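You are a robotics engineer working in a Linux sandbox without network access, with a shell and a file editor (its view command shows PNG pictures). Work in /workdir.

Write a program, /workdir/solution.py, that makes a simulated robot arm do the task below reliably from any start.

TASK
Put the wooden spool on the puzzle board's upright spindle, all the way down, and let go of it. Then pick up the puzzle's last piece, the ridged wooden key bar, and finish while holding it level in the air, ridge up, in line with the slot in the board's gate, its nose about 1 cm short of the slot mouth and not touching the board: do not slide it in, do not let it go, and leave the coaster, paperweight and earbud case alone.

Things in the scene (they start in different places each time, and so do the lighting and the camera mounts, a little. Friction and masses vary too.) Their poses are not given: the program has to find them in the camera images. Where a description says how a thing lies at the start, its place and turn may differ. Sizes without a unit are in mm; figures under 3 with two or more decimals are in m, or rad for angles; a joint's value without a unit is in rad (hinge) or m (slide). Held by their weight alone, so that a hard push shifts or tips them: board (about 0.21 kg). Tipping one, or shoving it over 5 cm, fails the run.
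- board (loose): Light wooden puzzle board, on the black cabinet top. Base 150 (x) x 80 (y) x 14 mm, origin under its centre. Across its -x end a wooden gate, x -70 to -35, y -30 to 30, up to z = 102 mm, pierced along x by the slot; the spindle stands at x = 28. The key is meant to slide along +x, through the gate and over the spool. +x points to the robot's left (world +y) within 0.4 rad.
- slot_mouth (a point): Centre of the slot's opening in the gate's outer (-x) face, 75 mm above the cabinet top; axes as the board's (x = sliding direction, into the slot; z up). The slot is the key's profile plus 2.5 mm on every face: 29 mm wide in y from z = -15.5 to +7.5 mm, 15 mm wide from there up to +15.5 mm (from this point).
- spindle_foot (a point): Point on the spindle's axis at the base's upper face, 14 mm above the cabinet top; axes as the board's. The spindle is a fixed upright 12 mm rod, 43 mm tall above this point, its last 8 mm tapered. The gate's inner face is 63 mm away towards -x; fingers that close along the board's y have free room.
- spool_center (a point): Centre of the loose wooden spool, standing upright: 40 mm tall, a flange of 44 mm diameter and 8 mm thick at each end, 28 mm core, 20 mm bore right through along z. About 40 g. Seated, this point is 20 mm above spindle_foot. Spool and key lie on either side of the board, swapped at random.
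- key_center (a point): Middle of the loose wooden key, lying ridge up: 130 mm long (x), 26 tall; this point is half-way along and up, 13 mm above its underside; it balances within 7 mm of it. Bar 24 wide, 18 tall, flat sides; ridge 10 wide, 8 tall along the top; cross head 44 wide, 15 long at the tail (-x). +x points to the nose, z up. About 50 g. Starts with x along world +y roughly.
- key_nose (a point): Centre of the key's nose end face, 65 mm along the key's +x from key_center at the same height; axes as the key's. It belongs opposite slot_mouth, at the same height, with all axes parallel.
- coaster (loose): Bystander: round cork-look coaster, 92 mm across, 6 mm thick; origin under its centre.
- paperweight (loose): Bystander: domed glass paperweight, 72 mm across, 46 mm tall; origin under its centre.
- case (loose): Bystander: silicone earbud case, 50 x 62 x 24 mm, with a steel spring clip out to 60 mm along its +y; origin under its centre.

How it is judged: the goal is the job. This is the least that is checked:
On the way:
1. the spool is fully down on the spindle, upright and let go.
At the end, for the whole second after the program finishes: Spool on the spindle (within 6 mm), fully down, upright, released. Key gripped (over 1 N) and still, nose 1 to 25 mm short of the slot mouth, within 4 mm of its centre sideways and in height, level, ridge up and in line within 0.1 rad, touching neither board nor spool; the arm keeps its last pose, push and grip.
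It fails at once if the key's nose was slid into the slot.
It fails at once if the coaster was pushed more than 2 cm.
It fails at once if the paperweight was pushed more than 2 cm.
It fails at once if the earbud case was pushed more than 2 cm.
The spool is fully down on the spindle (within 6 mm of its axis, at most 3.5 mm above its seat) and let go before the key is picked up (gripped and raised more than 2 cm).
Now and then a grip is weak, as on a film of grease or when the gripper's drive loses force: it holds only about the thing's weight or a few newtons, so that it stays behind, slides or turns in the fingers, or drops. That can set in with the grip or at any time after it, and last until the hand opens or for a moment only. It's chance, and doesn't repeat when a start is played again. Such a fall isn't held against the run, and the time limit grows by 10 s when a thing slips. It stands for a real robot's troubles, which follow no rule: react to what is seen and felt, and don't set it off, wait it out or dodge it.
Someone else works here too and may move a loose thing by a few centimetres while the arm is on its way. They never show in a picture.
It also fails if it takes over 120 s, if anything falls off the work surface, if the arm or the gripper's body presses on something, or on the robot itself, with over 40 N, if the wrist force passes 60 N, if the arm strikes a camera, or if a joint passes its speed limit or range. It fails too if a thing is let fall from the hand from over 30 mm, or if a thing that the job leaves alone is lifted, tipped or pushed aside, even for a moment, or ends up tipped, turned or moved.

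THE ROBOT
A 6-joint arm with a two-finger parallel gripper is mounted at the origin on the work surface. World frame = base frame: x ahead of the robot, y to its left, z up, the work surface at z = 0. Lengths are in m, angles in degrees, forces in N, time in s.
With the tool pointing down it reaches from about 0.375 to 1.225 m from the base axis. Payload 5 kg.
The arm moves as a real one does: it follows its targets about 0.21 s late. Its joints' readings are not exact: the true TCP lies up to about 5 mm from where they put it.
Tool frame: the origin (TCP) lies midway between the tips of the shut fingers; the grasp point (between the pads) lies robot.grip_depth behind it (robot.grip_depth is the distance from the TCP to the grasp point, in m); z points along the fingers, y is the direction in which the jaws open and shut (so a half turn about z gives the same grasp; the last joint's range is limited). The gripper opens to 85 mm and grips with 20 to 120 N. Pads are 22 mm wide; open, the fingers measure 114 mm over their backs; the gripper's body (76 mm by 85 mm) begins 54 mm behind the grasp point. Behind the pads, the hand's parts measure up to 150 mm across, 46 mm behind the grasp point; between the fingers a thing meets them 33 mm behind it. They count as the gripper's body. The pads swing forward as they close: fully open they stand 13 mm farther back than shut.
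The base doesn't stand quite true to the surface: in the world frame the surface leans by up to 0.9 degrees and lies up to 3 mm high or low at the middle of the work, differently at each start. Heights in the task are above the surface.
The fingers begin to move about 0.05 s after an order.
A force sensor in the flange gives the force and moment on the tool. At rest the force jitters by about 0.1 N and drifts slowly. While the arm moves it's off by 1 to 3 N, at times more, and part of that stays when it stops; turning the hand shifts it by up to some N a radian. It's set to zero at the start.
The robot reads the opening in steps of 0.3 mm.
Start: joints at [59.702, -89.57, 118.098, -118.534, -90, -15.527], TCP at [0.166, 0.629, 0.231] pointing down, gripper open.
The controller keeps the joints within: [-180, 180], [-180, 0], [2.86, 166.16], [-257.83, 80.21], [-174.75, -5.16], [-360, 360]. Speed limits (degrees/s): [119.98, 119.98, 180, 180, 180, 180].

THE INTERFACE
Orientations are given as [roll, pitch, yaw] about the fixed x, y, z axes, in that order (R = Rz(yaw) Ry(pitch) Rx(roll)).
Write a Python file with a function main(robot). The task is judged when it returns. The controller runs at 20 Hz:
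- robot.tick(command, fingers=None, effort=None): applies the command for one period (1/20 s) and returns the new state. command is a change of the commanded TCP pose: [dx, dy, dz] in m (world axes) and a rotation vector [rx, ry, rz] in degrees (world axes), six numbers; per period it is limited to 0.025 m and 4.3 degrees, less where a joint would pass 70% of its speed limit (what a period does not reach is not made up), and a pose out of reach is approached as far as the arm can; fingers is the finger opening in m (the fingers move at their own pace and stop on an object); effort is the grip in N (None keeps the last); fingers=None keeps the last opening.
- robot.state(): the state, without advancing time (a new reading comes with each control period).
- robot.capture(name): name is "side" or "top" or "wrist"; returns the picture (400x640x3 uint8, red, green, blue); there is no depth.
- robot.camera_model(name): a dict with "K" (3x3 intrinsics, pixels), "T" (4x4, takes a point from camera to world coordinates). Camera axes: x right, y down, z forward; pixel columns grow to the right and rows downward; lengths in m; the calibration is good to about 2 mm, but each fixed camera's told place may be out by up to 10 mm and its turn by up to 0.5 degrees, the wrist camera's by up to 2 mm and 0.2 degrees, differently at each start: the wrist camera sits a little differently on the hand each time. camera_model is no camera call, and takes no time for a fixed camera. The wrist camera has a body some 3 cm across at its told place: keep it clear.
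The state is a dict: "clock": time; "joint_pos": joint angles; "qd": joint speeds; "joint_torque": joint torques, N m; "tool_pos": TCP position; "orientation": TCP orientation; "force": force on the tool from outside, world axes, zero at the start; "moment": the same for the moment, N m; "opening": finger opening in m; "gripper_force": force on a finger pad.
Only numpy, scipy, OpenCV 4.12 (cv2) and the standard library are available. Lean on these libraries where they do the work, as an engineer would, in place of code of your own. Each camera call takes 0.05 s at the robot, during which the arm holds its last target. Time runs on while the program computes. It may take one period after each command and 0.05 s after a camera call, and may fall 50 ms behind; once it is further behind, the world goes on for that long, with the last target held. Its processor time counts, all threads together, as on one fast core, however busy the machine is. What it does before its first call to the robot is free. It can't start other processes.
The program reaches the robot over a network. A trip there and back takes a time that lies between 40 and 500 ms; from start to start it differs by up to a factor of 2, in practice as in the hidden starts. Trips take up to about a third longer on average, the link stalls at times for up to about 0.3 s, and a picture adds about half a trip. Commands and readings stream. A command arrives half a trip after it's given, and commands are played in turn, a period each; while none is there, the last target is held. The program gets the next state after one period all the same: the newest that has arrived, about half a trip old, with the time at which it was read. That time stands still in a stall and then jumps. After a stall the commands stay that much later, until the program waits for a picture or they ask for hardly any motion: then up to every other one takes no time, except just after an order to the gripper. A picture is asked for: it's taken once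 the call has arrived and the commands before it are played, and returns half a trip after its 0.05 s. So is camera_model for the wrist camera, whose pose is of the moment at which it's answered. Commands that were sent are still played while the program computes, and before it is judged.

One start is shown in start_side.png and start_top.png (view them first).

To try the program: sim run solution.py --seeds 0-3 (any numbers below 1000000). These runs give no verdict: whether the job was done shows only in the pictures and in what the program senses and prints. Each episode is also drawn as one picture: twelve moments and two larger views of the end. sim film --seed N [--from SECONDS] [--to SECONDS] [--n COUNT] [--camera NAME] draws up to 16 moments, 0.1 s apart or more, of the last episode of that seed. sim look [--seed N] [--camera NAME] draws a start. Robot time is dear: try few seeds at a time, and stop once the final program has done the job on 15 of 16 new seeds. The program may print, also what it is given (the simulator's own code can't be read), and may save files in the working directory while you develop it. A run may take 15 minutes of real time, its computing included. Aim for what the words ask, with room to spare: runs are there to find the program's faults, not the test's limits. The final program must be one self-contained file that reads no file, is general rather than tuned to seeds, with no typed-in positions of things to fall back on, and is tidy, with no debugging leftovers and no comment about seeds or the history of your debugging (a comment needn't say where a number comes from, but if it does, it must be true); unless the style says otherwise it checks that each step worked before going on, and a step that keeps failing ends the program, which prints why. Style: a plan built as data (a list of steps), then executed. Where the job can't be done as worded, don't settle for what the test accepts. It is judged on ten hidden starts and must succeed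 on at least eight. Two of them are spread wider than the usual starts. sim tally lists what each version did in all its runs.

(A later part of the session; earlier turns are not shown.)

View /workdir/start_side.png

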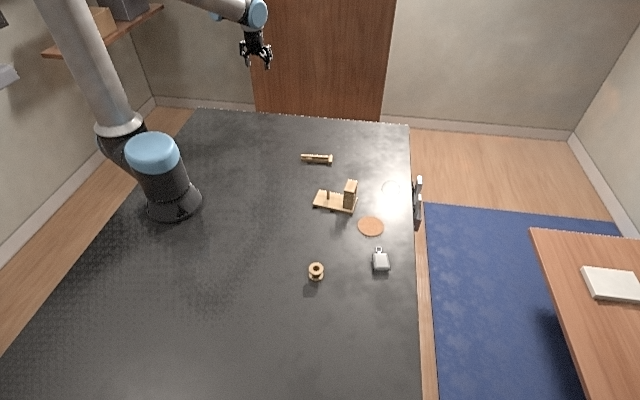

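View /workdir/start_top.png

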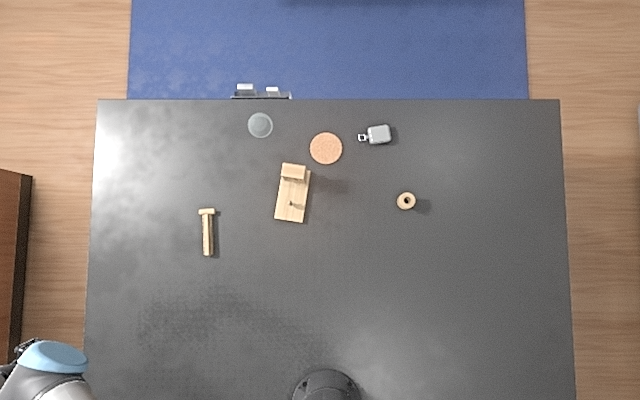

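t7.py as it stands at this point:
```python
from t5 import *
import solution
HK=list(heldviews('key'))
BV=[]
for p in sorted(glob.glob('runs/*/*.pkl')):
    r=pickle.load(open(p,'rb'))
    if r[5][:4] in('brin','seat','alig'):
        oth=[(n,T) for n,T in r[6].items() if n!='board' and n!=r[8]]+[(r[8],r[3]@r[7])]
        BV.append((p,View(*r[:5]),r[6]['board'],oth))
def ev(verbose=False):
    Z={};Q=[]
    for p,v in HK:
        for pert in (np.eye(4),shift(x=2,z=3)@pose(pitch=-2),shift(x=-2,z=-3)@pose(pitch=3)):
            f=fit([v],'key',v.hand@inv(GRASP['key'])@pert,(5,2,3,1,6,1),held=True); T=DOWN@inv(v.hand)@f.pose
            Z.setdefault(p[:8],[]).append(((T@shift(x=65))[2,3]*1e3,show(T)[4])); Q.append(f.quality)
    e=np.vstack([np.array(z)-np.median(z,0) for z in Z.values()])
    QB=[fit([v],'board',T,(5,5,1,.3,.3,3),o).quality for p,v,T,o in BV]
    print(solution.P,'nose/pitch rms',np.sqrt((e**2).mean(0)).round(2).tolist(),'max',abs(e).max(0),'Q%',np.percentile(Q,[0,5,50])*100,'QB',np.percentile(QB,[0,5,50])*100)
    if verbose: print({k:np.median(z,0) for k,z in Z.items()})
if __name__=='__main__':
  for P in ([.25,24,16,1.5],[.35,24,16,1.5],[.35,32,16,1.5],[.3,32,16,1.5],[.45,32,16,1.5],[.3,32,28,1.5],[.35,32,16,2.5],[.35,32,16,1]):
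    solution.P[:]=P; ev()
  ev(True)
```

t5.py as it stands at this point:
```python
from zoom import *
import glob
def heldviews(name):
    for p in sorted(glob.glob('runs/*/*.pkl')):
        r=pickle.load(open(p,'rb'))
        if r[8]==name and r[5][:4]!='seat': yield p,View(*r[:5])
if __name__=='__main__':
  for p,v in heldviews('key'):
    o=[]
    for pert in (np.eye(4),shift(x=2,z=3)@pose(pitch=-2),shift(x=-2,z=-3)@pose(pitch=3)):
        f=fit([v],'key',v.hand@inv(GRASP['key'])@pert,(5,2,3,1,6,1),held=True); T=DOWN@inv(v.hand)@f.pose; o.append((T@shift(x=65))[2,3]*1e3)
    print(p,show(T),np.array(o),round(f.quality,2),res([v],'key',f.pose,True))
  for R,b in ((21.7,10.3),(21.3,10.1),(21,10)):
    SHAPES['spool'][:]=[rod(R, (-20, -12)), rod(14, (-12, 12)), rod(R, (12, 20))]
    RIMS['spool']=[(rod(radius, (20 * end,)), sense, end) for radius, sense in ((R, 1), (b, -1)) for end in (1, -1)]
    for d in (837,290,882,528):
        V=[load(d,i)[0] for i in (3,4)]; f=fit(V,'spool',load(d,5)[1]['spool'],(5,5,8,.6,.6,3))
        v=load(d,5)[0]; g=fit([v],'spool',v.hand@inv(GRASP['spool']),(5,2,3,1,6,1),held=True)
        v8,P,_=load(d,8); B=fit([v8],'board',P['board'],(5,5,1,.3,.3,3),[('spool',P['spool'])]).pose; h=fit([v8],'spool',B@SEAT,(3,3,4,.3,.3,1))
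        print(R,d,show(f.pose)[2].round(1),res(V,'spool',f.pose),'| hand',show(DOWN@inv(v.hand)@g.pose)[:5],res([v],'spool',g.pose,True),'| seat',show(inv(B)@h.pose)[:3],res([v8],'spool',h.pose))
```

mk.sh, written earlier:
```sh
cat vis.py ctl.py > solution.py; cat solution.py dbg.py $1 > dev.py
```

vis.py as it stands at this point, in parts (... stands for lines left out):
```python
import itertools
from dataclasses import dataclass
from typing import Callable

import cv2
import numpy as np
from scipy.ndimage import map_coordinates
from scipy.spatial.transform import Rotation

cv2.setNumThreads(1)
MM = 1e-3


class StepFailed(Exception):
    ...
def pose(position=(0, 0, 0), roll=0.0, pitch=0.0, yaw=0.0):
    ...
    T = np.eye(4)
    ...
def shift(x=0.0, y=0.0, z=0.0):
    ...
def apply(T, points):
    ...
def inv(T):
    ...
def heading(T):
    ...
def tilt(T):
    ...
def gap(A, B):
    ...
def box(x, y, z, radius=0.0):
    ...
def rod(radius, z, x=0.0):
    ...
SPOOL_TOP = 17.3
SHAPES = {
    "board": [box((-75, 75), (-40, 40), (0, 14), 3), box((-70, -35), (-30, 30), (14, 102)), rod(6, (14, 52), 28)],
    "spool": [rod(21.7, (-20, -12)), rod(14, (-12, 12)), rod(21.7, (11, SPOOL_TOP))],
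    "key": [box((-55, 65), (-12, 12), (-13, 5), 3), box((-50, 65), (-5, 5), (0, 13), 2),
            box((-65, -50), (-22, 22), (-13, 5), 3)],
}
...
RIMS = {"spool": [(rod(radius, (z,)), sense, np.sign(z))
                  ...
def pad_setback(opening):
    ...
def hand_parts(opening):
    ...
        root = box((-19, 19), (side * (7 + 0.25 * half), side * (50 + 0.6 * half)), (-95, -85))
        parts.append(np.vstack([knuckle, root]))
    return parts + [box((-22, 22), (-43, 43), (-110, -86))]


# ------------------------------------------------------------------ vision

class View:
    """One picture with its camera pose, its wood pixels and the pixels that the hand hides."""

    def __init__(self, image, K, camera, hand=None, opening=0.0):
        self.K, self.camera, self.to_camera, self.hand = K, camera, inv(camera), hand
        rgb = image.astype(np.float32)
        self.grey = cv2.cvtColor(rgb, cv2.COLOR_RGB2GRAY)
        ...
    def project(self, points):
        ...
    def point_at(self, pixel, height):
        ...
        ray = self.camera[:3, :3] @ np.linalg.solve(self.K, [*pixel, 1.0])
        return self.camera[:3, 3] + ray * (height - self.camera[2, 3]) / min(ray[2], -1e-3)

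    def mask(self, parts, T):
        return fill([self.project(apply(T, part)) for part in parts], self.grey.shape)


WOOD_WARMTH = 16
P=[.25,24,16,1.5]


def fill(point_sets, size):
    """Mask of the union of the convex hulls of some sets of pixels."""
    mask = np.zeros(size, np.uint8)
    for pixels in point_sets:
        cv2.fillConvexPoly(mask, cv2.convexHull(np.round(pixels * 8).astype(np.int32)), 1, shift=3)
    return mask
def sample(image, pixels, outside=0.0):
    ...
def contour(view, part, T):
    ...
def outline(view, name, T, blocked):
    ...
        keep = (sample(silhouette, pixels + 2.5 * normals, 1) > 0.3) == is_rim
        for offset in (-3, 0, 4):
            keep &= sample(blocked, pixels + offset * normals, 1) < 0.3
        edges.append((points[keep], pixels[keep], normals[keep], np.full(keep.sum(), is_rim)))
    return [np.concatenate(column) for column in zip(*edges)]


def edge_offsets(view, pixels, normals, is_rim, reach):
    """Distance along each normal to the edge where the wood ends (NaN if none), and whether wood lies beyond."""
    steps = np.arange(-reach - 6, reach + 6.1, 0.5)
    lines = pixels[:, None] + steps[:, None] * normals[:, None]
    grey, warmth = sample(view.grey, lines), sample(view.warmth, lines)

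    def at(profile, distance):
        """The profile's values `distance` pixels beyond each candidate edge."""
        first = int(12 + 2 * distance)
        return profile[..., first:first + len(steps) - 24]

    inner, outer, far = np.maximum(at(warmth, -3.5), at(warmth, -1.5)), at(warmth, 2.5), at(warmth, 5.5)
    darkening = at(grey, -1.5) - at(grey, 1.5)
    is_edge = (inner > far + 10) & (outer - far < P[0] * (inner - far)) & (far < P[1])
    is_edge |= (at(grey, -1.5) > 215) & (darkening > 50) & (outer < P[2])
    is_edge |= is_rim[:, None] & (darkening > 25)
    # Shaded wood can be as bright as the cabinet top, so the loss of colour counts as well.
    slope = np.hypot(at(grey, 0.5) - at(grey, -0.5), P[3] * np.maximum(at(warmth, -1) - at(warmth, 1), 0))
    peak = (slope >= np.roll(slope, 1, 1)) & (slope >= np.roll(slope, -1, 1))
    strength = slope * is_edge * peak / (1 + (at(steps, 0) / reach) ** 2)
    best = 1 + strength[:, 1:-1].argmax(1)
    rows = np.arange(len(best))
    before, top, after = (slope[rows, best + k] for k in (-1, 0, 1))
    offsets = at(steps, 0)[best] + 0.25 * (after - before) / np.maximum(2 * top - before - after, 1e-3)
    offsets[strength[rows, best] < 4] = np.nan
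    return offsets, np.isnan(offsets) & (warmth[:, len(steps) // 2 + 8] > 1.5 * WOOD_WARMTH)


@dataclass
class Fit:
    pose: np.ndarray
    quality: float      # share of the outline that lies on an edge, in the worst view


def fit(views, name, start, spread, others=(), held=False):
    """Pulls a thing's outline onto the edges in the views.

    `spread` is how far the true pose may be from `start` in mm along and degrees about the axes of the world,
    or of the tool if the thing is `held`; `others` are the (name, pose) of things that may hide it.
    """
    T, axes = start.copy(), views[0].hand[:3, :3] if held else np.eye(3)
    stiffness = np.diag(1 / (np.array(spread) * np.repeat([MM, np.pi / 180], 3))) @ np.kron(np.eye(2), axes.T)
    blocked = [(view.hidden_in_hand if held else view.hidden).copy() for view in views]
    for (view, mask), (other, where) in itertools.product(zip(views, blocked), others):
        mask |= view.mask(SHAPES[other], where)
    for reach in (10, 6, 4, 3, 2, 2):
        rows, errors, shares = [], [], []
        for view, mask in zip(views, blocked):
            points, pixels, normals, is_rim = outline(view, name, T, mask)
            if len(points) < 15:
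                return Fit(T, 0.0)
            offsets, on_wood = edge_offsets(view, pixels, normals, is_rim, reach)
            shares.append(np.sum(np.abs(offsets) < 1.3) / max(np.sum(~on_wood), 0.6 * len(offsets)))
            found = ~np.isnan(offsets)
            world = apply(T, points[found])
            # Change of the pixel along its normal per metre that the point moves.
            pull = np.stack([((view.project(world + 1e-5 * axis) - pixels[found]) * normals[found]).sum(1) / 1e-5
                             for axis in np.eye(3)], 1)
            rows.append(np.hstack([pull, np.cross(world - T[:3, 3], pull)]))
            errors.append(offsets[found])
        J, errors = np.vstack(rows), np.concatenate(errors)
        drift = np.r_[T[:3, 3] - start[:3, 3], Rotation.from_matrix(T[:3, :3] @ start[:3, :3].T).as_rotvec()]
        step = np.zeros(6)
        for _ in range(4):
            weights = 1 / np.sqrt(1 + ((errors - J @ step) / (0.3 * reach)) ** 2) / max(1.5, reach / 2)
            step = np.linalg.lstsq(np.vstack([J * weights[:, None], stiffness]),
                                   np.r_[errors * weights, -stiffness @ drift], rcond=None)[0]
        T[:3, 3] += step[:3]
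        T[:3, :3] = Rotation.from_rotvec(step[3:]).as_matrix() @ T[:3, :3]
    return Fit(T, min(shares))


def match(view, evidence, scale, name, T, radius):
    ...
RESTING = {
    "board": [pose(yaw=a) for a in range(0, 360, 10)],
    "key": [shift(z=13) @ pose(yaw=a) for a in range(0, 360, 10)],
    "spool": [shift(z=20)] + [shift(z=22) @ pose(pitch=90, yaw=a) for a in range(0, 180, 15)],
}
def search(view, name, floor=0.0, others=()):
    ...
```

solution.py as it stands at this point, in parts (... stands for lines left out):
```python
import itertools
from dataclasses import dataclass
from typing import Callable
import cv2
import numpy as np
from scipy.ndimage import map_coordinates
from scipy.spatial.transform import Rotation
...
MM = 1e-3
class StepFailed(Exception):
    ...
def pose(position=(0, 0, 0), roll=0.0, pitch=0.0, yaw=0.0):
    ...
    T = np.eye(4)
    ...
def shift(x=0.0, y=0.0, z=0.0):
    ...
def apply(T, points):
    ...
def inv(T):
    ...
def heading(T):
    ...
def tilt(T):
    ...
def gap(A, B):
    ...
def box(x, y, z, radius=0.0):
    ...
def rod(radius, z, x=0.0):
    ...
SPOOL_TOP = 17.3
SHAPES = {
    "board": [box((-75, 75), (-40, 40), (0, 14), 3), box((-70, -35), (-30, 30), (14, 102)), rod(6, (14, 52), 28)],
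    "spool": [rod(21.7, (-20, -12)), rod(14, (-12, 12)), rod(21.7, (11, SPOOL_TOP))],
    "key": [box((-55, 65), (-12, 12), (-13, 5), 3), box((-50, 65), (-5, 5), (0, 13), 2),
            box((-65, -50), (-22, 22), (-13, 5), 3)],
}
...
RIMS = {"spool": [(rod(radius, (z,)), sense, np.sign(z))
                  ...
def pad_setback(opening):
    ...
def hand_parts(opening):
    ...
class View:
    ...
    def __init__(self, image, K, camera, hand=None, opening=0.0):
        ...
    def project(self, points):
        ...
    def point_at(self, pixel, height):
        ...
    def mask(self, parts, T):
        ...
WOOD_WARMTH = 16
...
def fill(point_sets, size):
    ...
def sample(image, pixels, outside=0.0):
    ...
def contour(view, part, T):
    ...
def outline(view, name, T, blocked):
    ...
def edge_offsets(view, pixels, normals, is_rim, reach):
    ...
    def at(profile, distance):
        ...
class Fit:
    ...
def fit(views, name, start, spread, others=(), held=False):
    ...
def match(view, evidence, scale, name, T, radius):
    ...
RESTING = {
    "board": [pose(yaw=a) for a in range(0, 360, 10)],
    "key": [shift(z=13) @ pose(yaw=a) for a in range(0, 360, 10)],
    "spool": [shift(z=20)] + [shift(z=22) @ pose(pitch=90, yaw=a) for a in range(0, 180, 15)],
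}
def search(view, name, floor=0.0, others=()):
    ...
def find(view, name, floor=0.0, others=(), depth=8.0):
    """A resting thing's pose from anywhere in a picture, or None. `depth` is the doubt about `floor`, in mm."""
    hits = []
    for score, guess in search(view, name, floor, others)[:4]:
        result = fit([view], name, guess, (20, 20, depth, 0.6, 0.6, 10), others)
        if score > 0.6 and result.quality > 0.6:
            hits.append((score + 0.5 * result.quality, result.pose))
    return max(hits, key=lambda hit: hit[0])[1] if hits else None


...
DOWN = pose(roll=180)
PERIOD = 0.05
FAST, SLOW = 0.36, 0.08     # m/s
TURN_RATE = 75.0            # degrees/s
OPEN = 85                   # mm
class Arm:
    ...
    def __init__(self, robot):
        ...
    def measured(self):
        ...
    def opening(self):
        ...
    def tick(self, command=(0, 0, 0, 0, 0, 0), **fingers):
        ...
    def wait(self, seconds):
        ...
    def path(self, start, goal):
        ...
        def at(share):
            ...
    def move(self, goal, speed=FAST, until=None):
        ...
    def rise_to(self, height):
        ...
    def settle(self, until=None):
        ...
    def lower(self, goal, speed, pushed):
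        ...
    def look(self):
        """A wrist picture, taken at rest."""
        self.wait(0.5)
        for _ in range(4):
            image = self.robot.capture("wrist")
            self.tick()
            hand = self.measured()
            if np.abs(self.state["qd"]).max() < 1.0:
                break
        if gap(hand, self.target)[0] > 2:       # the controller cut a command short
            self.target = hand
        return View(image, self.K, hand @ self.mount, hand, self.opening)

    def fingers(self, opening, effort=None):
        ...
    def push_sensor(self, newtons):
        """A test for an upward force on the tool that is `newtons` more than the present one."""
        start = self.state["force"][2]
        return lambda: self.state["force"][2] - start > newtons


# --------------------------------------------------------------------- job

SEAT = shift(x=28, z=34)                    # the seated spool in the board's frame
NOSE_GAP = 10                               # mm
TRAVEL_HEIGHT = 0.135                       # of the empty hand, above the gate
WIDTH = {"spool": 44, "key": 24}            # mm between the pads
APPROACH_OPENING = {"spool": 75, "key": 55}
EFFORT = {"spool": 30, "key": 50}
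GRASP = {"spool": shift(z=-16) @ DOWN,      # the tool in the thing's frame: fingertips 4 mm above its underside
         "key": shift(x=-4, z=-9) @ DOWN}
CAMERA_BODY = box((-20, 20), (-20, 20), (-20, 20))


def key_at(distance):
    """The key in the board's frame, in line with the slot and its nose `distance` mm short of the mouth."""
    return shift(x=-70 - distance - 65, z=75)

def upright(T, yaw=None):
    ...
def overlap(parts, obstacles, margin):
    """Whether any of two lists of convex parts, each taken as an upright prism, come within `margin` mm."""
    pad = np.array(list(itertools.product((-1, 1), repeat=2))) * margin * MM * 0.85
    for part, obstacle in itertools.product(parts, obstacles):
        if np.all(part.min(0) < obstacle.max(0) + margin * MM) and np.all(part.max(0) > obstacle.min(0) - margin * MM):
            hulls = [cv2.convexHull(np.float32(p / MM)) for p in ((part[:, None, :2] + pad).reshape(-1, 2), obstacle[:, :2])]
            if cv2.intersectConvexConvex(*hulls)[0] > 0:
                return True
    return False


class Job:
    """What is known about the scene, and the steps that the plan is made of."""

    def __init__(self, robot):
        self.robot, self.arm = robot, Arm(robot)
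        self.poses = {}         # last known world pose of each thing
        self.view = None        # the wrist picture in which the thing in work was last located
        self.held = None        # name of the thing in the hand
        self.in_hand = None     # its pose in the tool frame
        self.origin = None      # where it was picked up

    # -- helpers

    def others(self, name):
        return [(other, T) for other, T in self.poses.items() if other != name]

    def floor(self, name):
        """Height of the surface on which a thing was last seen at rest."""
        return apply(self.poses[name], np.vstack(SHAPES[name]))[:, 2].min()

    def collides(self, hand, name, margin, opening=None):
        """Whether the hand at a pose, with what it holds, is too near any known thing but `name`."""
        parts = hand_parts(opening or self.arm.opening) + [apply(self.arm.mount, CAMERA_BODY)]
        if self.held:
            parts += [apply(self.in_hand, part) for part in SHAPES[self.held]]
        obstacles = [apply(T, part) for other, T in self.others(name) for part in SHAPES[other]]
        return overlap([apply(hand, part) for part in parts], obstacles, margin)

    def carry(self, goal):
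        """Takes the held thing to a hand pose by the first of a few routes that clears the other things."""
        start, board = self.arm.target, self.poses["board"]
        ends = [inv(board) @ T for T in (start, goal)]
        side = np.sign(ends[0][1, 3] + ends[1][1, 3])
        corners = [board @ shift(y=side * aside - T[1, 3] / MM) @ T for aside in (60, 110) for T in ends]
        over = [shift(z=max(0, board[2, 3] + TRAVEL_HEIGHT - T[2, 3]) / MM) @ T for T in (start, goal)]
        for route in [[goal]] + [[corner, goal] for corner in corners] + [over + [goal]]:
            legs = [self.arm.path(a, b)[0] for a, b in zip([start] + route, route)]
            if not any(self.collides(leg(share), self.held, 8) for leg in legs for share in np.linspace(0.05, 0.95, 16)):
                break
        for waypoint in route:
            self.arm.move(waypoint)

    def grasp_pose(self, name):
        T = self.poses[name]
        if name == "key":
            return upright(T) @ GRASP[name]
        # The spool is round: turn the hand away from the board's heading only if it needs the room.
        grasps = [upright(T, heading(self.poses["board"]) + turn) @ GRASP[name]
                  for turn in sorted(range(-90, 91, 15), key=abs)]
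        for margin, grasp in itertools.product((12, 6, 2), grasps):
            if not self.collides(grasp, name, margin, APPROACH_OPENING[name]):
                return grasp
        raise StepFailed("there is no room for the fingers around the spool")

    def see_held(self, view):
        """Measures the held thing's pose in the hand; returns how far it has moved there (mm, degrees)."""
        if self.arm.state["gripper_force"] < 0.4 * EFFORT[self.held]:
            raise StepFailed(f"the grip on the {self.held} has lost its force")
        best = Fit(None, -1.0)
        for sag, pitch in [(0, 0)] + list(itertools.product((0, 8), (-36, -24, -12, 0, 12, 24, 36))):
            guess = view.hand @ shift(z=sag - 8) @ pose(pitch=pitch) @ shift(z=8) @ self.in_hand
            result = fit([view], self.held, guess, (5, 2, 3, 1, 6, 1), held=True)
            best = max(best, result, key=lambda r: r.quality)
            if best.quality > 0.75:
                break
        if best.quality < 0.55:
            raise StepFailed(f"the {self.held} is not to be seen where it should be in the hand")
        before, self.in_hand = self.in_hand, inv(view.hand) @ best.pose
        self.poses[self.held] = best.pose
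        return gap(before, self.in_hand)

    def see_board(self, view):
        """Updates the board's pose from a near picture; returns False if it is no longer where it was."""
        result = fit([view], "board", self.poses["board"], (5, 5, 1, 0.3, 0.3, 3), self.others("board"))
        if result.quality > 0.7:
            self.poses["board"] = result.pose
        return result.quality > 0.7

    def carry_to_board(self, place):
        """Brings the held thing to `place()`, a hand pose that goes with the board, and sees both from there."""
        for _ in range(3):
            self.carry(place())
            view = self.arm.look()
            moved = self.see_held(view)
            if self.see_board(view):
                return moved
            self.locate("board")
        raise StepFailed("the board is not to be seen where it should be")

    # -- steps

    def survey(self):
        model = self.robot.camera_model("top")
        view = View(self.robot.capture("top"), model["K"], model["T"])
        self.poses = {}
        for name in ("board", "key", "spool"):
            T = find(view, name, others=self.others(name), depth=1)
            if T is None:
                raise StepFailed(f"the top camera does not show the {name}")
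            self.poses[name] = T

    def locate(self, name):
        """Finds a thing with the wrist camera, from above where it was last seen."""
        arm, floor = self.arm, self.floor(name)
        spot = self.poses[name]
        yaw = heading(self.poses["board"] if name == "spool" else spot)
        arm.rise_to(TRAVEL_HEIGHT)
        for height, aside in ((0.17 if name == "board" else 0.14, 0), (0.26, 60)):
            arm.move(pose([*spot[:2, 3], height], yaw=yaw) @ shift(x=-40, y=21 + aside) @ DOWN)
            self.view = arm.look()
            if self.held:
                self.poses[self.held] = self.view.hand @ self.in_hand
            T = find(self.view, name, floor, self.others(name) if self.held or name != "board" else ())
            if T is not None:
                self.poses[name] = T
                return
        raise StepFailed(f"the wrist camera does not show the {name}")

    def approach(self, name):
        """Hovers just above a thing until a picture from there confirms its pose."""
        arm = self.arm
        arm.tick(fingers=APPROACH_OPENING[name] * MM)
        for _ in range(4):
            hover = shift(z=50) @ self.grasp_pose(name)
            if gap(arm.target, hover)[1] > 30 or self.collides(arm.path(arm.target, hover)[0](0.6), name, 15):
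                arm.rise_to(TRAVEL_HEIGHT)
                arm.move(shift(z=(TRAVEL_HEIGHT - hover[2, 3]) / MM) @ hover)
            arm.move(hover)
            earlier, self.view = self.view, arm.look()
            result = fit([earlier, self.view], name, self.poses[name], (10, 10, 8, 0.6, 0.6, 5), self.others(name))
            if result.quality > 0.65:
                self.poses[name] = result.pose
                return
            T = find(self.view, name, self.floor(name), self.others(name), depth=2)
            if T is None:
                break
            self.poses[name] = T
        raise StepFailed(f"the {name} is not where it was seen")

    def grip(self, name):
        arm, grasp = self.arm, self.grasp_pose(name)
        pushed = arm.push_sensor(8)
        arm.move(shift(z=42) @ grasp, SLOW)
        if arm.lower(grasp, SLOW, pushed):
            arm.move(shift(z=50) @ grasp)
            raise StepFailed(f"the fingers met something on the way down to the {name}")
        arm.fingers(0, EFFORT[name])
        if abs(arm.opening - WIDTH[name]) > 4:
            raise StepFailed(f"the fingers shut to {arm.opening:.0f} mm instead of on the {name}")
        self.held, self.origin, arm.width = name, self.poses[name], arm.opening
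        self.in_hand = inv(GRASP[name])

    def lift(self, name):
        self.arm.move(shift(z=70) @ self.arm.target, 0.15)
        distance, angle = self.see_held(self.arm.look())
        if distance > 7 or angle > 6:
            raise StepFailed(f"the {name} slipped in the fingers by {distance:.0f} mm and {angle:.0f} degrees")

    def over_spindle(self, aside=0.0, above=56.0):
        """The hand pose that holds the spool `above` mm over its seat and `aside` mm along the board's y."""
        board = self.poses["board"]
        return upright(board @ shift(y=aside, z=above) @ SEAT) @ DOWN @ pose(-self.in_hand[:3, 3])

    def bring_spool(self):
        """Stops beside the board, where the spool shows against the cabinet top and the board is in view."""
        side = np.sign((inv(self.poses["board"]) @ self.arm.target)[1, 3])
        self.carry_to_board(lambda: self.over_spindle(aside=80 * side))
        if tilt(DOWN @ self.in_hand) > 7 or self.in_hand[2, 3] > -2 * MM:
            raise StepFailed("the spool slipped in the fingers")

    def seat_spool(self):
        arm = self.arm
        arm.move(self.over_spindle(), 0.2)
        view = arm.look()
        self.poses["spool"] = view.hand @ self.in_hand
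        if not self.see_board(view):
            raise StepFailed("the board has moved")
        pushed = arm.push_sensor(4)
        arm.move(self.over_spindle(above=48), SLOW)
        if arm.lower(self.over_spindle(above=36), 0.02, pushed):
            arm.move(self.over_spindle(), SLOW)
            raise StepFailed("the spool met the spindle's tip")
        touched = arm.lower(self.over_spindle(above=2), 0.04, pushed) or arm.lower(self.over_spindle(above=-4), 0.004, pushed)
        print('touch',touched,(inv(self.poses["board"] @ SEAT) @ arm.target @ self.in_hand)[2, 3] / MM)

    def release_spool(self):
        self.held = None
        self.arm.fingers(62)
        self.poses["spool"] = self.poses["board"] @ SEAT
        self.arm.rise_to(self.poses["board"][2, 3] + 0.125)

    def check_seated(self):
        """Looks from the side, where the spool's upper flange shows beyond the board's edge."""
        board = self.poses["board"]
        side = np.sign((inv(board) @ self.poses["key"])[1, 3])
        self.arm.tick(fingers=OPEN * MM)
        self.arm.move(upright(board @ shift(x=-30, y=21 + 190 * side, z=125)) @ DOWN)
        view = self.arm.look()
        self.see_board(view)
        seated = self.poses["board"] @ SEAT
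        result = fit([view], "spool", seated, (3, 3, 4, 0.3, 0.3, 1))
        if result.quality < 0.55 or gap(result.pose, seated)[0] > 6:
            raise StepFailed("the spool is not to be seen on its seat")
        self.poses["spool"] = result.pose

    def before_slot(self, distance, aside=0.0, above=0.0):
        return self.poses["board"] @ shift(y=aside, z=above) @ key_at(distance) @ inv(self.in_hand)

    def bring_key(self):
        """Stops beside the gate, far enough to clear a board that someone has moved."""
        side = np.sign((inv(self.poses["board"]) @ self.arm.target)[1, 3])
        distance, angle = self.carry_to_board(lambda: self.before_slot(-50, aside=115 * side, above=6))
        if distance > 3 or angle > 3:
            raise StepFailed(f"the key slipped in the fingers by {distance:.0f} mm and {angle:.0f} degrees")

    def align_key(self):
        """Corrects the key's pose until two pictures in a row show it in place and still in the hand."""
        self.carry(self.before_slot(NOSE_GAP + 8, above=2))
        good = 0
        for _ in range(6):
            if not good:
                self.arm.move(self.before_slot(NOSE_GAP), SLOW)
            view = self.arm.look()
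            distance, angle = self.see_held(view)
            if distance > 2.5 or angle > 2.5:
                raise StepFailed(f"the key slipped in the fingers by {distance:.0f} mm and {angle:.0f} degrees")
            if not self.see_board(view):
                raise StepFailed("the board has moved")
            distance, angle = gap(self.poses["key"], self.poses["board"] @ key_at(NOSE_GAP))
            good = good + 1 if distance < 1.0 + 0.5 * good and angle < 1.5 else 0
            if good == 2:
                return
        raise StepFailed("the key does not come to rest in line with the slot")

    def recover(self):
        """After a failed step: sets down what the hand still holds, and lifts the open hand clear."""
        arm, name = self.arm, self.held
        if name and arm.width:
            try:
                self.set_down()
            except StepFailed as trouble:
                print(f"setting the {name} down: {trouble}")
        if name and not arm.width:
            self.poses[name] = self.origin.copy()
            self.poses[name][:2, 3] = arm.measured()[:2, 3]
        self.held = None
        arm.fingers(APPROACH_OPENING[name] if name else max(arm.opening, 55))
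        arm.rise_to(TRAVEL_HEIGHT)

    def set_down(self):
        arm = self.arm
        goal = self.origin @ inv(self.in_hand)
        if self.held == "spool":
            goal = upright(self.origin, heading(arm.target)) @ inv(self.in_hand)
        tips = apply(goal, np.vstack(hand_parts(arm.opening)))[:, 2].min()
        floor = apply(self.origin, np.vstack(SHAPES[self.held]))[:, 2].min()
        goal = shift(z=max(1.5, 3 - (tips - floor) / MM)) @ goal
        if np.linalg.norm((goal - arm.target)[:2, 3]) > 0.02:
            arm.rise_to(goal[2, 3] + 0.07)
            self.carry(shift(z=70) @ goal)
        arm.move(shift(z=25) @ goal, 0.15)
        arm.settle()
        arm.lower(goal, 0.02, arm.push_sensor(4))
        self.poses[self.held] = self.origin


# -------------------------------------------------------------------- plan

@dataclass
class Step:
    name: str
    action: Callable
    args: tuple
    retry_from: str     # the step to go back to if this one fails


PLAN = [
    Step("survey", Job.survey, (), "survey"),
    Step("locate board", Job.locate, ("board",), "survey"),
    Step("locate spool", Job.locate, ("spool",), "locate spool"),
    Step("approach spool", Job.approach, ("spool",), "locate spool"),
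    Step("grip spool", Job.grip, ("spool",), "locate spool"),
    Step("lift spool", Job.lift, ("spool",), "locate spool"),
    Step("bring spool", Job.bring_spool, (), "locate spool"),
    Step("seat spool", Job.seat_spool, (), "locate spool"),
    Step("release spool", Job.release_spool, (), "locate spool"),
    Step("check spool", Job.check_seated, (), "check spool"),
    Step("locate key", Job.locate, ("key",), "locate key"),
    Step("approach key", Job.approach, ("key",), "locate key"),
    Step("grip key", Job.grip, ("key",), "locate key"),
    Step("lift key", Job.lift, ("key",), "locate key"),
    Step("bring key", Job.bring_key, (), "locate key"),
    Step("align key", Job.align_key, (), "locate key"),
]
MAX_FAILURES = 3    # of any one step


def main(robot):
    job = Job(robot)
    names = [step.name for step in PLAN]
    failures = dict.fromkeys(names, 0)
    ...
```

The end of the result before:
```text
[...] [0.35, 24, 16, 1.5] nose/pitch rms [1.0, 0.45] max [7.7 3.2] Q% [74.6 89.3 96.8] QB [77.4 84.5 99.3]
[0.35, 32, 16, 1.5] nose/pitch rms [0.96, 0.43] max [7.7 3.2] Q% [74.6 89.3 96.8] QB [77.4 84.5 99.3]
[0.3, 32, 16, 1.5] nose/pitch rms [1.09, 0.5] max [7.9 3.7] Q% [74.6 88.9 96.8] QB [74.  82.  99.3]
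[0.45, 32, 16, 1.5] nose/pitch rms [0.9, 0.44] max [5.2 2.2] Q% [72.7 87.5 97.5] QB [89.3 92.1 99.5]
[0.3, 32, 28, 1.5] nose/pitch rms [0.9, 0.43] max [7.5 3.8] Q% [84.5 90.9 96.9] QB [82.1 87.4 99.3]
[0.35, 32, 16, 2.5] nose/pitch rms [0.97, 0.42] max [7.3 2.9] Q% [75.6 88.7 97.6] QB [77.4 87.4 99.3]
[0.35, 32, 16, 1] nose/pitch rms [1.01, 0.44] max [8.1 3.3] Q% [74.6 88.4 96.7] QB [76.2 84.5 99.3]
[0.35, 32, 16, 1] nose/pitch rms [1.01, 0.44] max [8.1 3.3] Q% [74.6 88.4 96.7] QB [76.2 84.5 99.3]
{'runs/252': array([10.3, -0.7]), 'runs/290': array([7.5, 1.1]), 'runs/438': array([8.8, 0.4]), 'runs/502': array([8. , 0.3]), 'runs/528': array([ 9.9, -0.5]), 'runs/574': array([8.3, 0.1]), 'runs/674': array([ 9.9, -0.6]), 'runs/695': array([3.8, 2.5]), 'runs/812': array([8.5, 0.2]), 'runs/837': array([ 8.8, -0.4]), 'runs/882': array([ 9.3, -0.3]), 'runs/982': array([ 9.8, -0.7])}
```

```bash
cd /workdir; awk "/^seed 12: ran/{p=1;print;next} /^seed/{p=0} p" d/log1 | grep key| cut -c1-200; cat > t8.py <<'E'
from t7 import *
solution.P[:]=[.4,32,28,1.5]; ev(True)
for p,v in HK:
  if p[5:8] in('695','574'):
    o=[]
    for pert in (np.eye(4),shift(x=2,z=3)@pose(pitch=-2),shift(x=-2,z=-3)@pose(pitch=3)):
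        f=fit([v],'key',v.hand@inv(GRASP['key'])@pert,(5,2,3,1,6,1),held=True); T=DOWN@inv(v.hand)@f.pose; o+=[(T@shift(x=65))[2,3]*1e3,f.quality*100]
    print(p,show(T),np.array(o))
v=load(695,14)[0]
a=np.hstack([zoom(695,i,'key',h=220) for i in (10,11,14)]+[zoom(695,14,'key',h=220,T=v.hand@inv(GRASP['key']))])
cv2.imwrite('d/m.png',a)
E
python3 t8.py
```

View /workdir/d/m.png

```text
     29.8 locate key: [ 382.8  390.7   15.     0.    -0.  -177.8] k9:0.99 k9:0.77 k9:0.77 k9:0.99
     31.7 approach key: [ 382.8  391.    13.9   -0.2    0.3 -177.8] k10:0.99
     34.7 grip key: hand [4. 0. 9. 0. 0. 0.] o=22.6 g=49 
     36.7 lift key: hand [4.5 0.5 7.8 0.1 1.3 0.1] o=22.6 g=49 k11:0.97
     39.3 bring key: hand [4.6 0.3 7.5 0.2 1.5 0.1] o=22.6 g=49 rel [ -86.  -115.1   79.9    0.    -0.1   -0.1] B[552.5  75.    6.    0.7   1.1 165.5] k12:0.95 b12:0.99
     44.2 align key: hand [4.7 0.3 7.2 0.2 2.1 0.2] o=22.6 g=49 rel [-144.9   -0.3   75.8    0.    -0.     0.1] B[551.7  73.6   5.6   0.7   0.8 165.5] k13:0.98 b13:0.99 k14:0.97 b14:0.99 k15:0.98 b15:
    Done after 44.2 s: spool seated, key held before the slot.
[0.4, 32, 28, 1.5] nose/pitch rms [0.75, 0.36] max [3.7 1.8] Q% [83.  89.9 97.5] QB [87.7 91.5 99.4]
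{'runs/252': array([ 9.9, -0.5]), 'runs/290': array([7.9, 0.9]), 'runs/438': array([8.8, 0.3]), 'runs/502': array([8.1, 0.2]), 'runs/528': array([10.1, -0.6]), 'runs/574': array([ 8.4, -0.1]), 'runs/674': array([ 9.8, -0.6]), 'runs/695': array([4.2, 2.3]), 'runs/812': array([8.6, 0.2]), 'runs/837': array([ 8.8, -0.4]), 'runs/882': array([ 9.4, -0.3]), 'runs/982': array([ 9.9, -0.7])}
runs/574/11.pkl [ 3.5 -0.6  7.9  0.  -0.1  0.1] [ 8.6 99.2  9.1 99.2  8.  98.4]
runs/574/12.pkl [ 3.6 -0.6  7.5 -0.   0.7  0.2] [ 8.2 89.8  9.  89.8  6.6 89.2]
runs/574/15.pkl [ 3.6 -0.6  8.3 -0.1 -0.2  0.1] [ 9.1 99.2  9.6 98.3  8.5 99.2]
runs/574/16.pkl [ 3.6 -0.5  6.6  0.   1.7  0.1] [ 8.7 87.8  9.8 87.6  4.7 83. ]
runs/574/17.pkl [ 3.7 -0.6  8.1  0.   0.3  0.1] [ 8.2 93.4  8.9 93.4  7.8 93.4]
runs/574/18.pkl [ 3.7 -0.6  8.  -0.   0.5  0.2] [ 8.  95.9  8.8 95.9  7.5 96.7]
runs/574/19.pkl [ 3.7 -0.5  7.9 -0.1  0.4  0.1] [ 8.3 95.8  8.9 95.   7.5 95.1]
runs/574/20.pkl [ 3.7 -0.6  8.  -0.   0.4  0.2] [ 8.1 95.   8.7 95.9  7.5 95. ]
runs/695/11.pkl [4.5 0.5 7.6 0.  1.4 0.1] [ 6.4 96.8  7.  96.   6.  97.6]
runs/695/12.pkl [4.6 0.4 6.5 0.1 2.4 0.2] [  4.2 100.    4.7  98.4   3.8  97.7]
runs/695/13.pkl [ 4.8  0.4  6.6 -0.1  2.8  0.2] [  3.8  99.2   4.6 100.    3.3  98.4]
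runs/695/14.pkl [ 4.8  0.4  6.4 -0.   2.9  0.2] [ 3.8 99.2  4.6 99.2  3.1 98.4]
runs/695/15.pkl [ 4.8  0.4  6.5 -0.1  2.9  0.2] [ 3.7 99.2  4.5 98.4  3.2 99.2]
```

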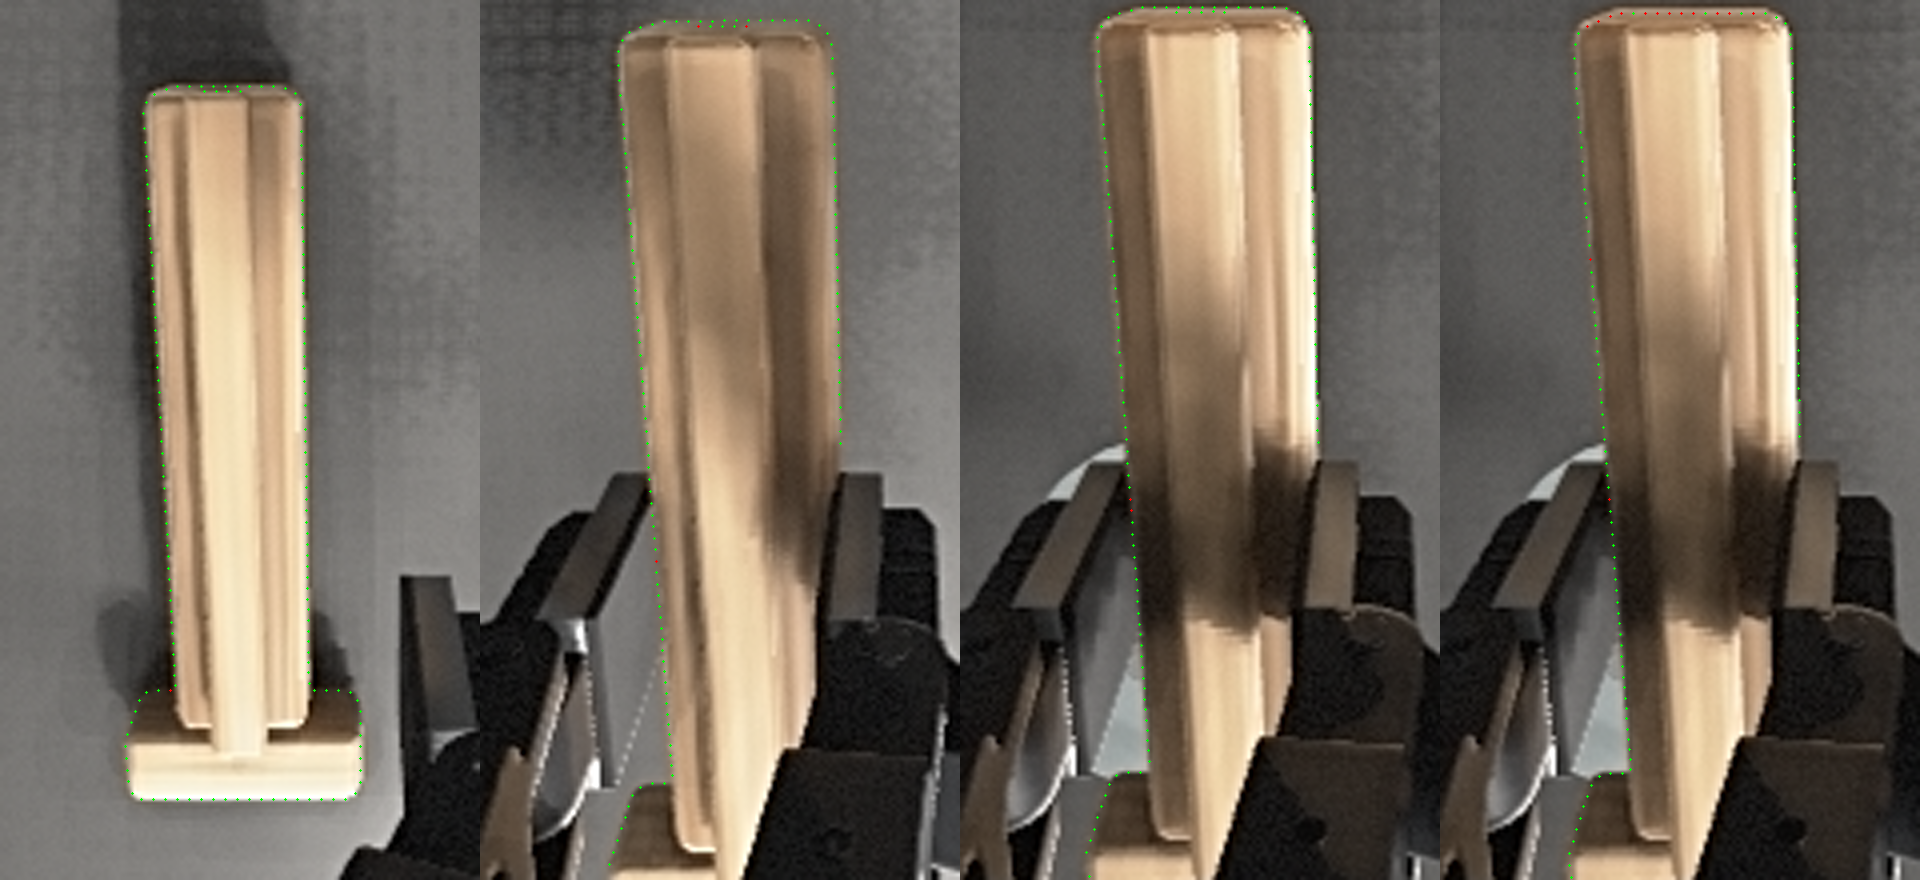

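```bash
cd /workdir; python3 - <<'E'
s=open('vis.py').read()
def rep(a,b):
    global s
    assert a in s,a
    s=s.replace(a,b)
def between(a,b,new):
    global s
    i=s.index(a); j=s.index(b,i); s=s[:i]+new+s[j:]
rep("P=[.25,24,16,1.5]\n",""); rep("\n\nWOOD_WARMTH = 16\n","")
rep("class View:","WOOD_WARMTH = 16    # excess of red over blue, in grey levels, from which a pixel may be wood\n\n\nclass View:")
rep("P[0]","0.4");rep("P[1]","2 * WOOD_WARMTH");rep("P[2]","1.75 * WOOD_WARMTH");rep("P[3]","1.5")
rep("def edge_offsets(view, pixels, normals, is_rim, reach):","def edge_offsets(view, pixels, normals, is_rim, reach, over_cork=False):")
rep("""    # Shaded wood""","""    wood_beyond = warmth[:, len(steps) // 2 + 8] > 2 * WOOD_WARMTH
    if over_cork and reach <= 3:
        is_edge |= wood_beyond[:, None] & (np.abs(darkening) > 20)
    # Shaded wood""")
rep("np.isnan(offsets) & (warmth[:, len(steps) // 2 + 8] > 1.5 * WOOD_WARMTH)","np.isnan(offsets) & wood_beyond")
rep("edge_offsets(view, pixels, normals, is_rim, reach)\n","edge_offsets(view, pixels, normals, is_rim, reach, over_cork=held)\n")
rep("""on an edge, in the worst view
""","""on an edge, in the worst view
    weakest: float = 0  # the same share in the direction where it is least, in the last view
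""")
rep("""            shares.append(np.sum(np.abs(offsets) < 1.3) / max(np.sum(~on_wood), 0.6 * len(offsets)))
""","""            on_edge = np.abs(offsets) < 1.3
            shares.append(on_edge.sum() / max(np.sum(~on_wood), 0.6 * len(offsets)))
""")
rep("    return Fit(T, min(shares))","""    weakest = eigh(normals[on_edge].T @ normals[on_edge], normals.T @ normals + np.eye(2), eigvals_only=True)[0]
    return Fit(T, min(shares), weakest)


def outline_shift(view, name, A, B):
    \"\"\"How far apart the outlines of a held thing at two poses lie, in pixels.\"\"\"
    points, pixels, normals, _ = outline(view, name, A, view.hidden_in_hand)
    shifts = np.abs(((view.project(apply(B, points)) - pixels) * normals).sum(1))
    return np.percentile(shifts, 97) if len(shifts) else np.inf""")
rep("from scipy.ndimage","from scipy.linalg import eigh\nfrom scipy.ndimage")
open('vis.py','w').write(s)

s=open('ctl.py').read()
rep("score > 0.6 and result.quality > 0.6","score > 0.66 and result.quality > 0.6")
rep("""            if np.abs(self.state["qd"]).max() < 1.0:
                break
        if gap(hand, self.target)[0] > 2:       # the controller cut a command short
            self.target = hand
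        return View(image, self.K, hand @ self.mount, hand, self.opening)
""","""            if np.abs(self.state["qd"]).max() < 0.6:
                if np.any(np.greater(gap(hand, self.target), (2, 0.5))):    # the controller cut a command short
                    self.target = hand
                return View(image, self.K, hand @ self.mount, hand, self.opening)
        raise StepFailed("the arm does not come to rest")
""")
rep("for _ in range(4):\n            image","for _ in range(8):\n            image")
rep('{"spool": 75, "key": 55}','{"spool": 70, "key": 46}')
rep("""CAMERA_BODY =""","""# Doubt about a thing's pose in the tool frame (mm, degrees), as gripped and after a slip. The wrist camera
# tells the key's height and pitch poorly, so these stay as seen on the cabinet top unless the key slips.
GRIPPED_SPREAD = {"spool": (1.5, 2, 1.5, 1, 2, 1), "key": (0.5, 2, 0.25, 1, 0.15, 1)}
SLIPPED_SPREAD = (5, 2, 3, 1, 6, 1)
SLIP_PIXELS = {"spool": 3.0, "key": 1.8}
CAMERA_BODY =""")
rep("""        self.origin = None  ""","""        self.gripped = None     # the same when the fingers closed
        self.origin = None  """)
between("    def see_held","    # -- steps",'''    def check_force(self, name):
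        if self.arm.state["gripper_force"] < 0.6 * EFFORT[name]:
            raise StepFailed(f"the grip on the {name} has lost its force")

    def see_held(self, view):
        """Updates the held thing's pose from a picture, and fails if it has slipped in the fingers."""
        name = self.held
        steady = fit([view], name, view.hand @ self.gripped, GRIPPED_SPREAD[name], held=True)
        free = Fit(steady.pose, 0.0)
        for sag, pitch in [(0, 0), *itertools.product((0, 8), (-12, 12, -24, 24, -36, 36)), (8, 0), (16, 0)]:
            guess = view.hand @ shift(z=sag - 8) @ pose(pitch=pitch) @ shift(z=8) @ self.gripped
            free = max(free, fit([view], name, guess, SLIPPED_SPREAD, held=True), key=lambda result: result.quality)
            if free.quality > 0.8:
                break
        if free.quality < 0.5:
            raise StepFailed(f"the {name} is not to be seen where it should be in the hand")
        slipped = (outline_shift(view, name, steady.pose, free.pose) > SLIP_PIXELS[name]
                   and free.quality > steady.quality + 0.02)
        self.poses[name] = (free if slipped else steady).pose
        self.in_hand = inv(view.hand) @ self.poses[name]
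        distance, angle = gap(self.gripped, self.in_hand)
        if slipped or distance > 6 or angle > 6:
            raise StepFailed(f"the {name} slipped in the fingers by {distance:.0f} mm and {angle:.0f} degrees")
        self.check_force(name)

    def see_board(self, view):
        """Updates the board's pose from a near picture; returns False if it is no longer where it was."""
        result = fit([view], "board", self.poses["board"], (5, 5, 1, 0.3, 0.3, 3), self.others("board"))
        seen = result.quality > 0.65 and result.weakest > 0.3
        if seen:
            self.poses["board"] = result.pose
        return seen

    def carry_to_board(self, place, see_held=True):
        """Brings the held thing to `place()`, a hand pose that goes with the board, and sees the board there."""
        for _ in range(3):
            self.carry(place())
            view = self.arm.look()
            self.poses[self.held] = view.hand @ self.in_hand
            if see_held:
                self.see_held(view)
            if self.see_board(view):
                return
            self.locate("board")
        raise StepFailed("the board is not to be seen where it should be")

    def side_of_board(self, T):
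        """+1 or -1: the side along the board's y on which a pose lies."""
        return np.copysign(1, (inv(self.poses["board"]) @ T)[1, 3])

    def over_spindle(self, aside=0.0, above=56.0):
        """The hand pose that holds the spool `above` mm over its seat and `aside` mm along the board's y."""
        return upright(self.poses["board"] @ shift(y=aside, z=above) @ SEAT) @ DOWN @ pose(-self.in_hand[:3, 3])

    def before_slot(self, distance, aside=0.0, above=0.0):
        """The hand pose that holds the key's nose `distance` mm short of the slot, or that far off its line."""
        return self.poses["board"] @ shift(y=aside, z=above) @ key_at(distance) @ inv(self.in_hand)

    def close_on(self, name):
        self.arm.fingers(0, EFFORT[name])
        if abs(self.arm.opening - WIDTH[name]) > 4:
            raise StepFailed(f"the fingers shut to {self.arm.opening:.0f} mm instead of on the {name}")
        self.arm.wait(0.1)
        self.check_force(name)
        self.arm.width = self.arm.opening

''')
rep("""            result = fit([earlier, self.view], name, self.poses[name], (10, 10, 8, 0.6, 0.6, 5), self.others(name))
""","""            start = self.poses[name]
            if name == "key":       # it lies on the same leaning surface as the board
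                start = upright(start) if tilt(start) > 5 else start.copy()
                start[:3, :3] = (self.poses["board"] @ pose(yaw=heading(start) - heading(self.poses["board"])))[:3, :3]
            result = fit([earlier, self.view], name, start, (10, 10, 8, 0.5, 0.5, 5), self.others(name))
""".replace("upright(start) if tilt(start) > 5 else ",""))
between("    def grip(self","    def recover",'''    def stand_spool_up(self):
        """Rights a spool that has fallen over: grips it with the hand leaning one way, and leans the other."""
        arm, lying = self.arm, self.poses["spool"]
        if 45 > tilt(lying) or tilt(lying) > 135:
            return
        axis = heading(lying @ pose(pitch=-90))
        yaws = sorted((axis, axis + 180), key=lambda yaw: abs((yaw - heading(arm.target) + 180) % 360 - 180))
        for yaw, leans in itertools.product(yaws, ((-50, 40), (40, -50))):
            take, put = (pose(lying[:3, 3], pitch=lean, yaw=yaw) @ DOWN @ shift(z=14) for lean in leans)
            backed_off = [T @ shift(z=-45) for T in (take, put)]
            in_reach = all(np.hypot(*(T @ shift(z=-250))[:2, 3]) > 0.38 for T in (take, put))
            if in_reach and not any(self.collides(T, "spool", 6) for T in [take, put] + backed_off):
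                break
        else:
            raise StepFailed("there is no room to stand the fallen spool up")
        arm.rise_to(TRAVEL_HEIGHT)
        arm.move(shift(z=90) @ backed_off[0])
        arm.move(backed_off[0], 0.15)
        arm.move(take, SLOW)
        arm.settle()
        self.close_on("spool")
        arm.move(shift(z=14) @ take, SLOW)
        arm.move(shift(z=14) @ put, SLOW)
        arm.move(shift(z=1) @ put, 0.03)
        arm.settle()
        arm.fingers(APPROACH_OPENING["spool"])
        arm.move(backed_off[1], SLOW)
        self.locate("spool")
        self.approach("spool")
        if tilt(self.poses["spool"]) > 45:
            raise StepFailed("the spool still lies on its side")

    def grip(self, name):
        arm, grasp = self.arm, self.grasp_pose(name)
        pushed = arm.push_sensor(8)
        arm.move(shift(z=42) @ grasp, SLOW)
        if arm.lower(grasp, SLOW, pushed):
            arm.move(shift(z=50) @ grasp)
            raise StepFailed(f"the fingers met something on the way down to the {name}")
        self.close_on(name)
        self.held, self.origin = name, self.poses[name]
        self.in_hand = self.gripped = inv(grasp) @ self.origin

    def lift(self):
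        self.arm.move(shift(z=70) @ self.arm.target, 0.15)
        self.see_held(self.arm.look())

    def bring_spool(self):
        """Stops first beside the board, where the spool shows against the cabinet top, then over the spindle."""
        side = self.side_of_board(self.arm.target)
        self.carry_to_board(lambda: self.over_spindle(aside=80 * side))
        self.carry_to_board(self.over_spindle, see_held=False)

    def seat_spool(self):
        arm = self.arm
        arm.width = None        # a spool that slips from here falls onto the spindle; the check will tell
        pushed = arm.push_sensor(4)
        arm.move(self.over_spindle(above=48), SLOW)
        if arm.lower(self.over_spindle(above=36), 0.02, pushed):
            arm.move(self.over_spindle(), SLOW)
            arm.width = WIDTH["spool"]
            raise StepFailed("the spool met the spindle's tip")
        if not arm.lower(self.over_spindle(above=2.5), 0.04, pushed):
            arm.lower(self.over_spindle(above=-1.5), 0.0015, arm.push_sensor(2))

    def release_spool(self):
        self.held = None
        self.arm.fingers(62)
        if self.arm.opening < WIDTH["spool"] + 8:
            raise StepFailed("the fingers do not open")
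        self.poses["spool"] = self.poses["board"] @ SEAT
        self.arm.rise_to(self.poses["board"][2, 3] + 0.125)

    def check_seated(self):
        """Looks from the side, where the spool's upper flange shows beyond the board's edge."""
        self.arm.tick(fingers=OPEN * MM)
        side = self.side_of_board(self.poses["key"])
        for aside in (190 * side, -130 * side):
            self.arm.move(upright(self.poses["board"] @ shift(x=-30, y=21 + aside, z=125)) @ DOWN)
            view = self.arm.look()
            self.see_board(view)
            seated = self.poses["board"] @ SEAT
            result = fit([view], "spool", seated, (3, 3, 4, 0.3, 0.3, 1))
            error = (inv(seated) @ result.pose)[:3, 3] / MM
            if result.quality > 0.55 and np.hypot(*error[:2]) < 6 and abs(error[2]) < 3.5:
                self.poses["spool"] = result.pose
                return
        self.poses["spool"] = shift(z=-14) @ seated
        raise StepFailed("the spool is not to be seen on its seat")

    def bring_key(self):
        """Stops first beside the gate, far enough to clear a board that someone has moved, then before it."""
        side = self.side_of_board(self.arm.target)
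        self.carry_to_board(lambda: self.before_slot(-50, aside=115 * side, above=6))
        self.carry_to_board(lambda: self.before_slot(NOSE_GAP + 6))

    def align_key(self):
        """Corrects the key's pose until a picture shows it in place and still firmly held."""
        for _ in range(5):
            self.arm.move(self.before_slot(NOSE_GAP), SLOW)
            view = self.arm.look()
            self.see_held(view)
            if not self.see_board(view):
                self.bring_key()
                continue
            distance, angle = gap(self.poses["key"], self.poses["board"] @ key_at(NOSE_GAP))
            if distance < 1.0 and angle < 1.0:
                return
        raise StepFailed("the key does not come to rest in line with the slot")

''')
rep("""Step("grip spool",""","""Step("stand spool up", Job.stand_spool_up, (), "locate spool"),
    Step("grip spool",""")
rep('Job.lift, ("spool",)','Job.lift, ()');rep('Job.lift, ("key",)','Job.lift, ()')
rep('Job.check_seated, (), "check spool"','Job.check_seated, (), "locate spool"')
rep('Job.release_spool, (), "locate spool"','Job.release_spool, (), "release spool"')
rep("MAX_FAILURES = 3","MAX_FAILURES = 4")
rep("max(arm.opening, 55))","max(arm.opening + 12, APPROACH_OPENING[\"key\"]))")
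rep("arm.fingers(APPROACH_OPENING[name] if name else max(arm.opening + 12, APPROACH_OPENING[\"key\"]))","arm.fingers(np.clip(arm.opening + 20, APPROACH_OPENING[\"key\"], OPEN))")
open('ctl.py','w').write(s)
E
sh mk.sh; cat > t9.py <<'E'
from t5 import *
import solution
class A: state={'gripper_force':50}
def trial(v,name,ref):
    j=Job.__new__(Job); j.held=name; j.gripped=ref; j.poses={}; j.arm=A
    try: j.see_held(v); return j.in_hand
    except StepFailed as e: return None
HK=list(heldviews('key'))
lean={'252':-.5,'290':1,'438':.5,'502':0,'528':0,'574':-.4,'674':-.4,'695':.8,'812':.5,'837':0,'882':-.1,'982':-.5}
about=lambda z,p: shift(z=z-8)@pose(pitch=p)@shift(z=8)
for z,pt in ((0,0),(1.5,0),(2.5,0),(4,0),(0,1.5),(0,-1.5),(0,2.5),(0,-2.5),(0,4),(0,-4),(2,2),(2,-2),(3,3),(3,-3),(8,20),(12,-30)):
    E=[]
    for p,v in HK:
        true=inv(GRASP['key'])@pose(pitch=lean[p[5:8]]); r=trial(v,'key',inv(about(z,pt))@true)
        E.append(np.nan if r is None else ((r-true)@shift(x=65))[2,3]*1e3)
    E=np.array(E); print(z,pt,'flagged',np.isnan(E).mean().round(2),'nose err of rest: rms,max',np.sqrt(np.nanmean(E**2)).round(1),np.nanmax(abs(E)).round(1))
HS=list(heldviews('spool'))
for z,pt in ((0,0),(3,0),(8,0),(0,6),(0,15)):
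    print('spool',z,pt,np.mean([trial(v,'spool',inv(about(z,pt))@inv(shift(z=-(19.5 if p[5:8] in '929 408 837 290 882 528' else 16.5))@DOWN)) is None for p,v in HS]))
from t7 import BV
R=[fit([v],'board',T,(5,5,1,.3,.3,3),o) for p,v,T,o in BV]; print(np.percentile([r.quality for r in R],[0,5,50])*100,np.percentile([r.weakest for r in R],[0,5,50])*100)
for d in (shift(x=15),shift(x=-15),shift(x=30),shift(x=-30),shift(y=20)):
    R=[(fit([v],'board',T@d,(5,5,1,.3,.3,3),o),T,p) for p,v,T,o in BV]; print('false accept',[(p,round(r.quality,2),round(r.weakest,2)) for r,T,p in R if r.quality>.65 and r.weakest>.3 and gap(r.pose,T)[0]>6])
E
python3 t9.py
```

```text
0 0 flagged 0.0 nose err of rest: rms,max 0.0 0.1
1.5 0 flagged 0.0 nose err of rest: rms,max 1.4 1.5
2.5 0 flagged 0.06 nose err of rest: rms,max 2.4 2.5
4 0 flagged 0.28 nose err of rest: rms,max 3.9 3.9
0 1.5 flagged 0.0 nose err of rest: rms,max 1.8 1.9
0 -1.5 flagged 0.0 nose err of rest: rms,max 1.8 1.8
0 2.5 flagged 0.09 nose err of rest: rms,max 3.0 3.1
0 -2.5 flagged 0.04 nose err of rest: rms,max 2.9 3.0
0 4 flagged 0.83 nose err of rest: rms,max 4.8 4.9
0 -4 flagged 0.36 nose err of rest: rms,max 4.7 4.8
2 2 flagged 0.25 nose err of rest: rms,max 0.4 0.5
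2 -2 flagged 0.06 nose err of rest: rms,max 4.3 4.4
3 3 flagged 0.86 nose err of rest: rms,max 0.6 0.7
3 -3 flagged 0.25 nose err of rest: rms,max 6.5 6.5
8 20 flagged 1.0 nose err of rest: rms,max nan nan
12 -30 flagged 1.0 nose err of rest: rms,max nan nan
spool 0 0 0.0
spool 3 0 0.0
spool 8 0 0.3488372093023256
spool 0 6 0.5348837209302325
spool 0 15 0.8837209302325582
[84.7 91.5 99.4] [55.  77.5 96.7]
false accept []
false accept []
false accept []
false accept []
false accept []
```

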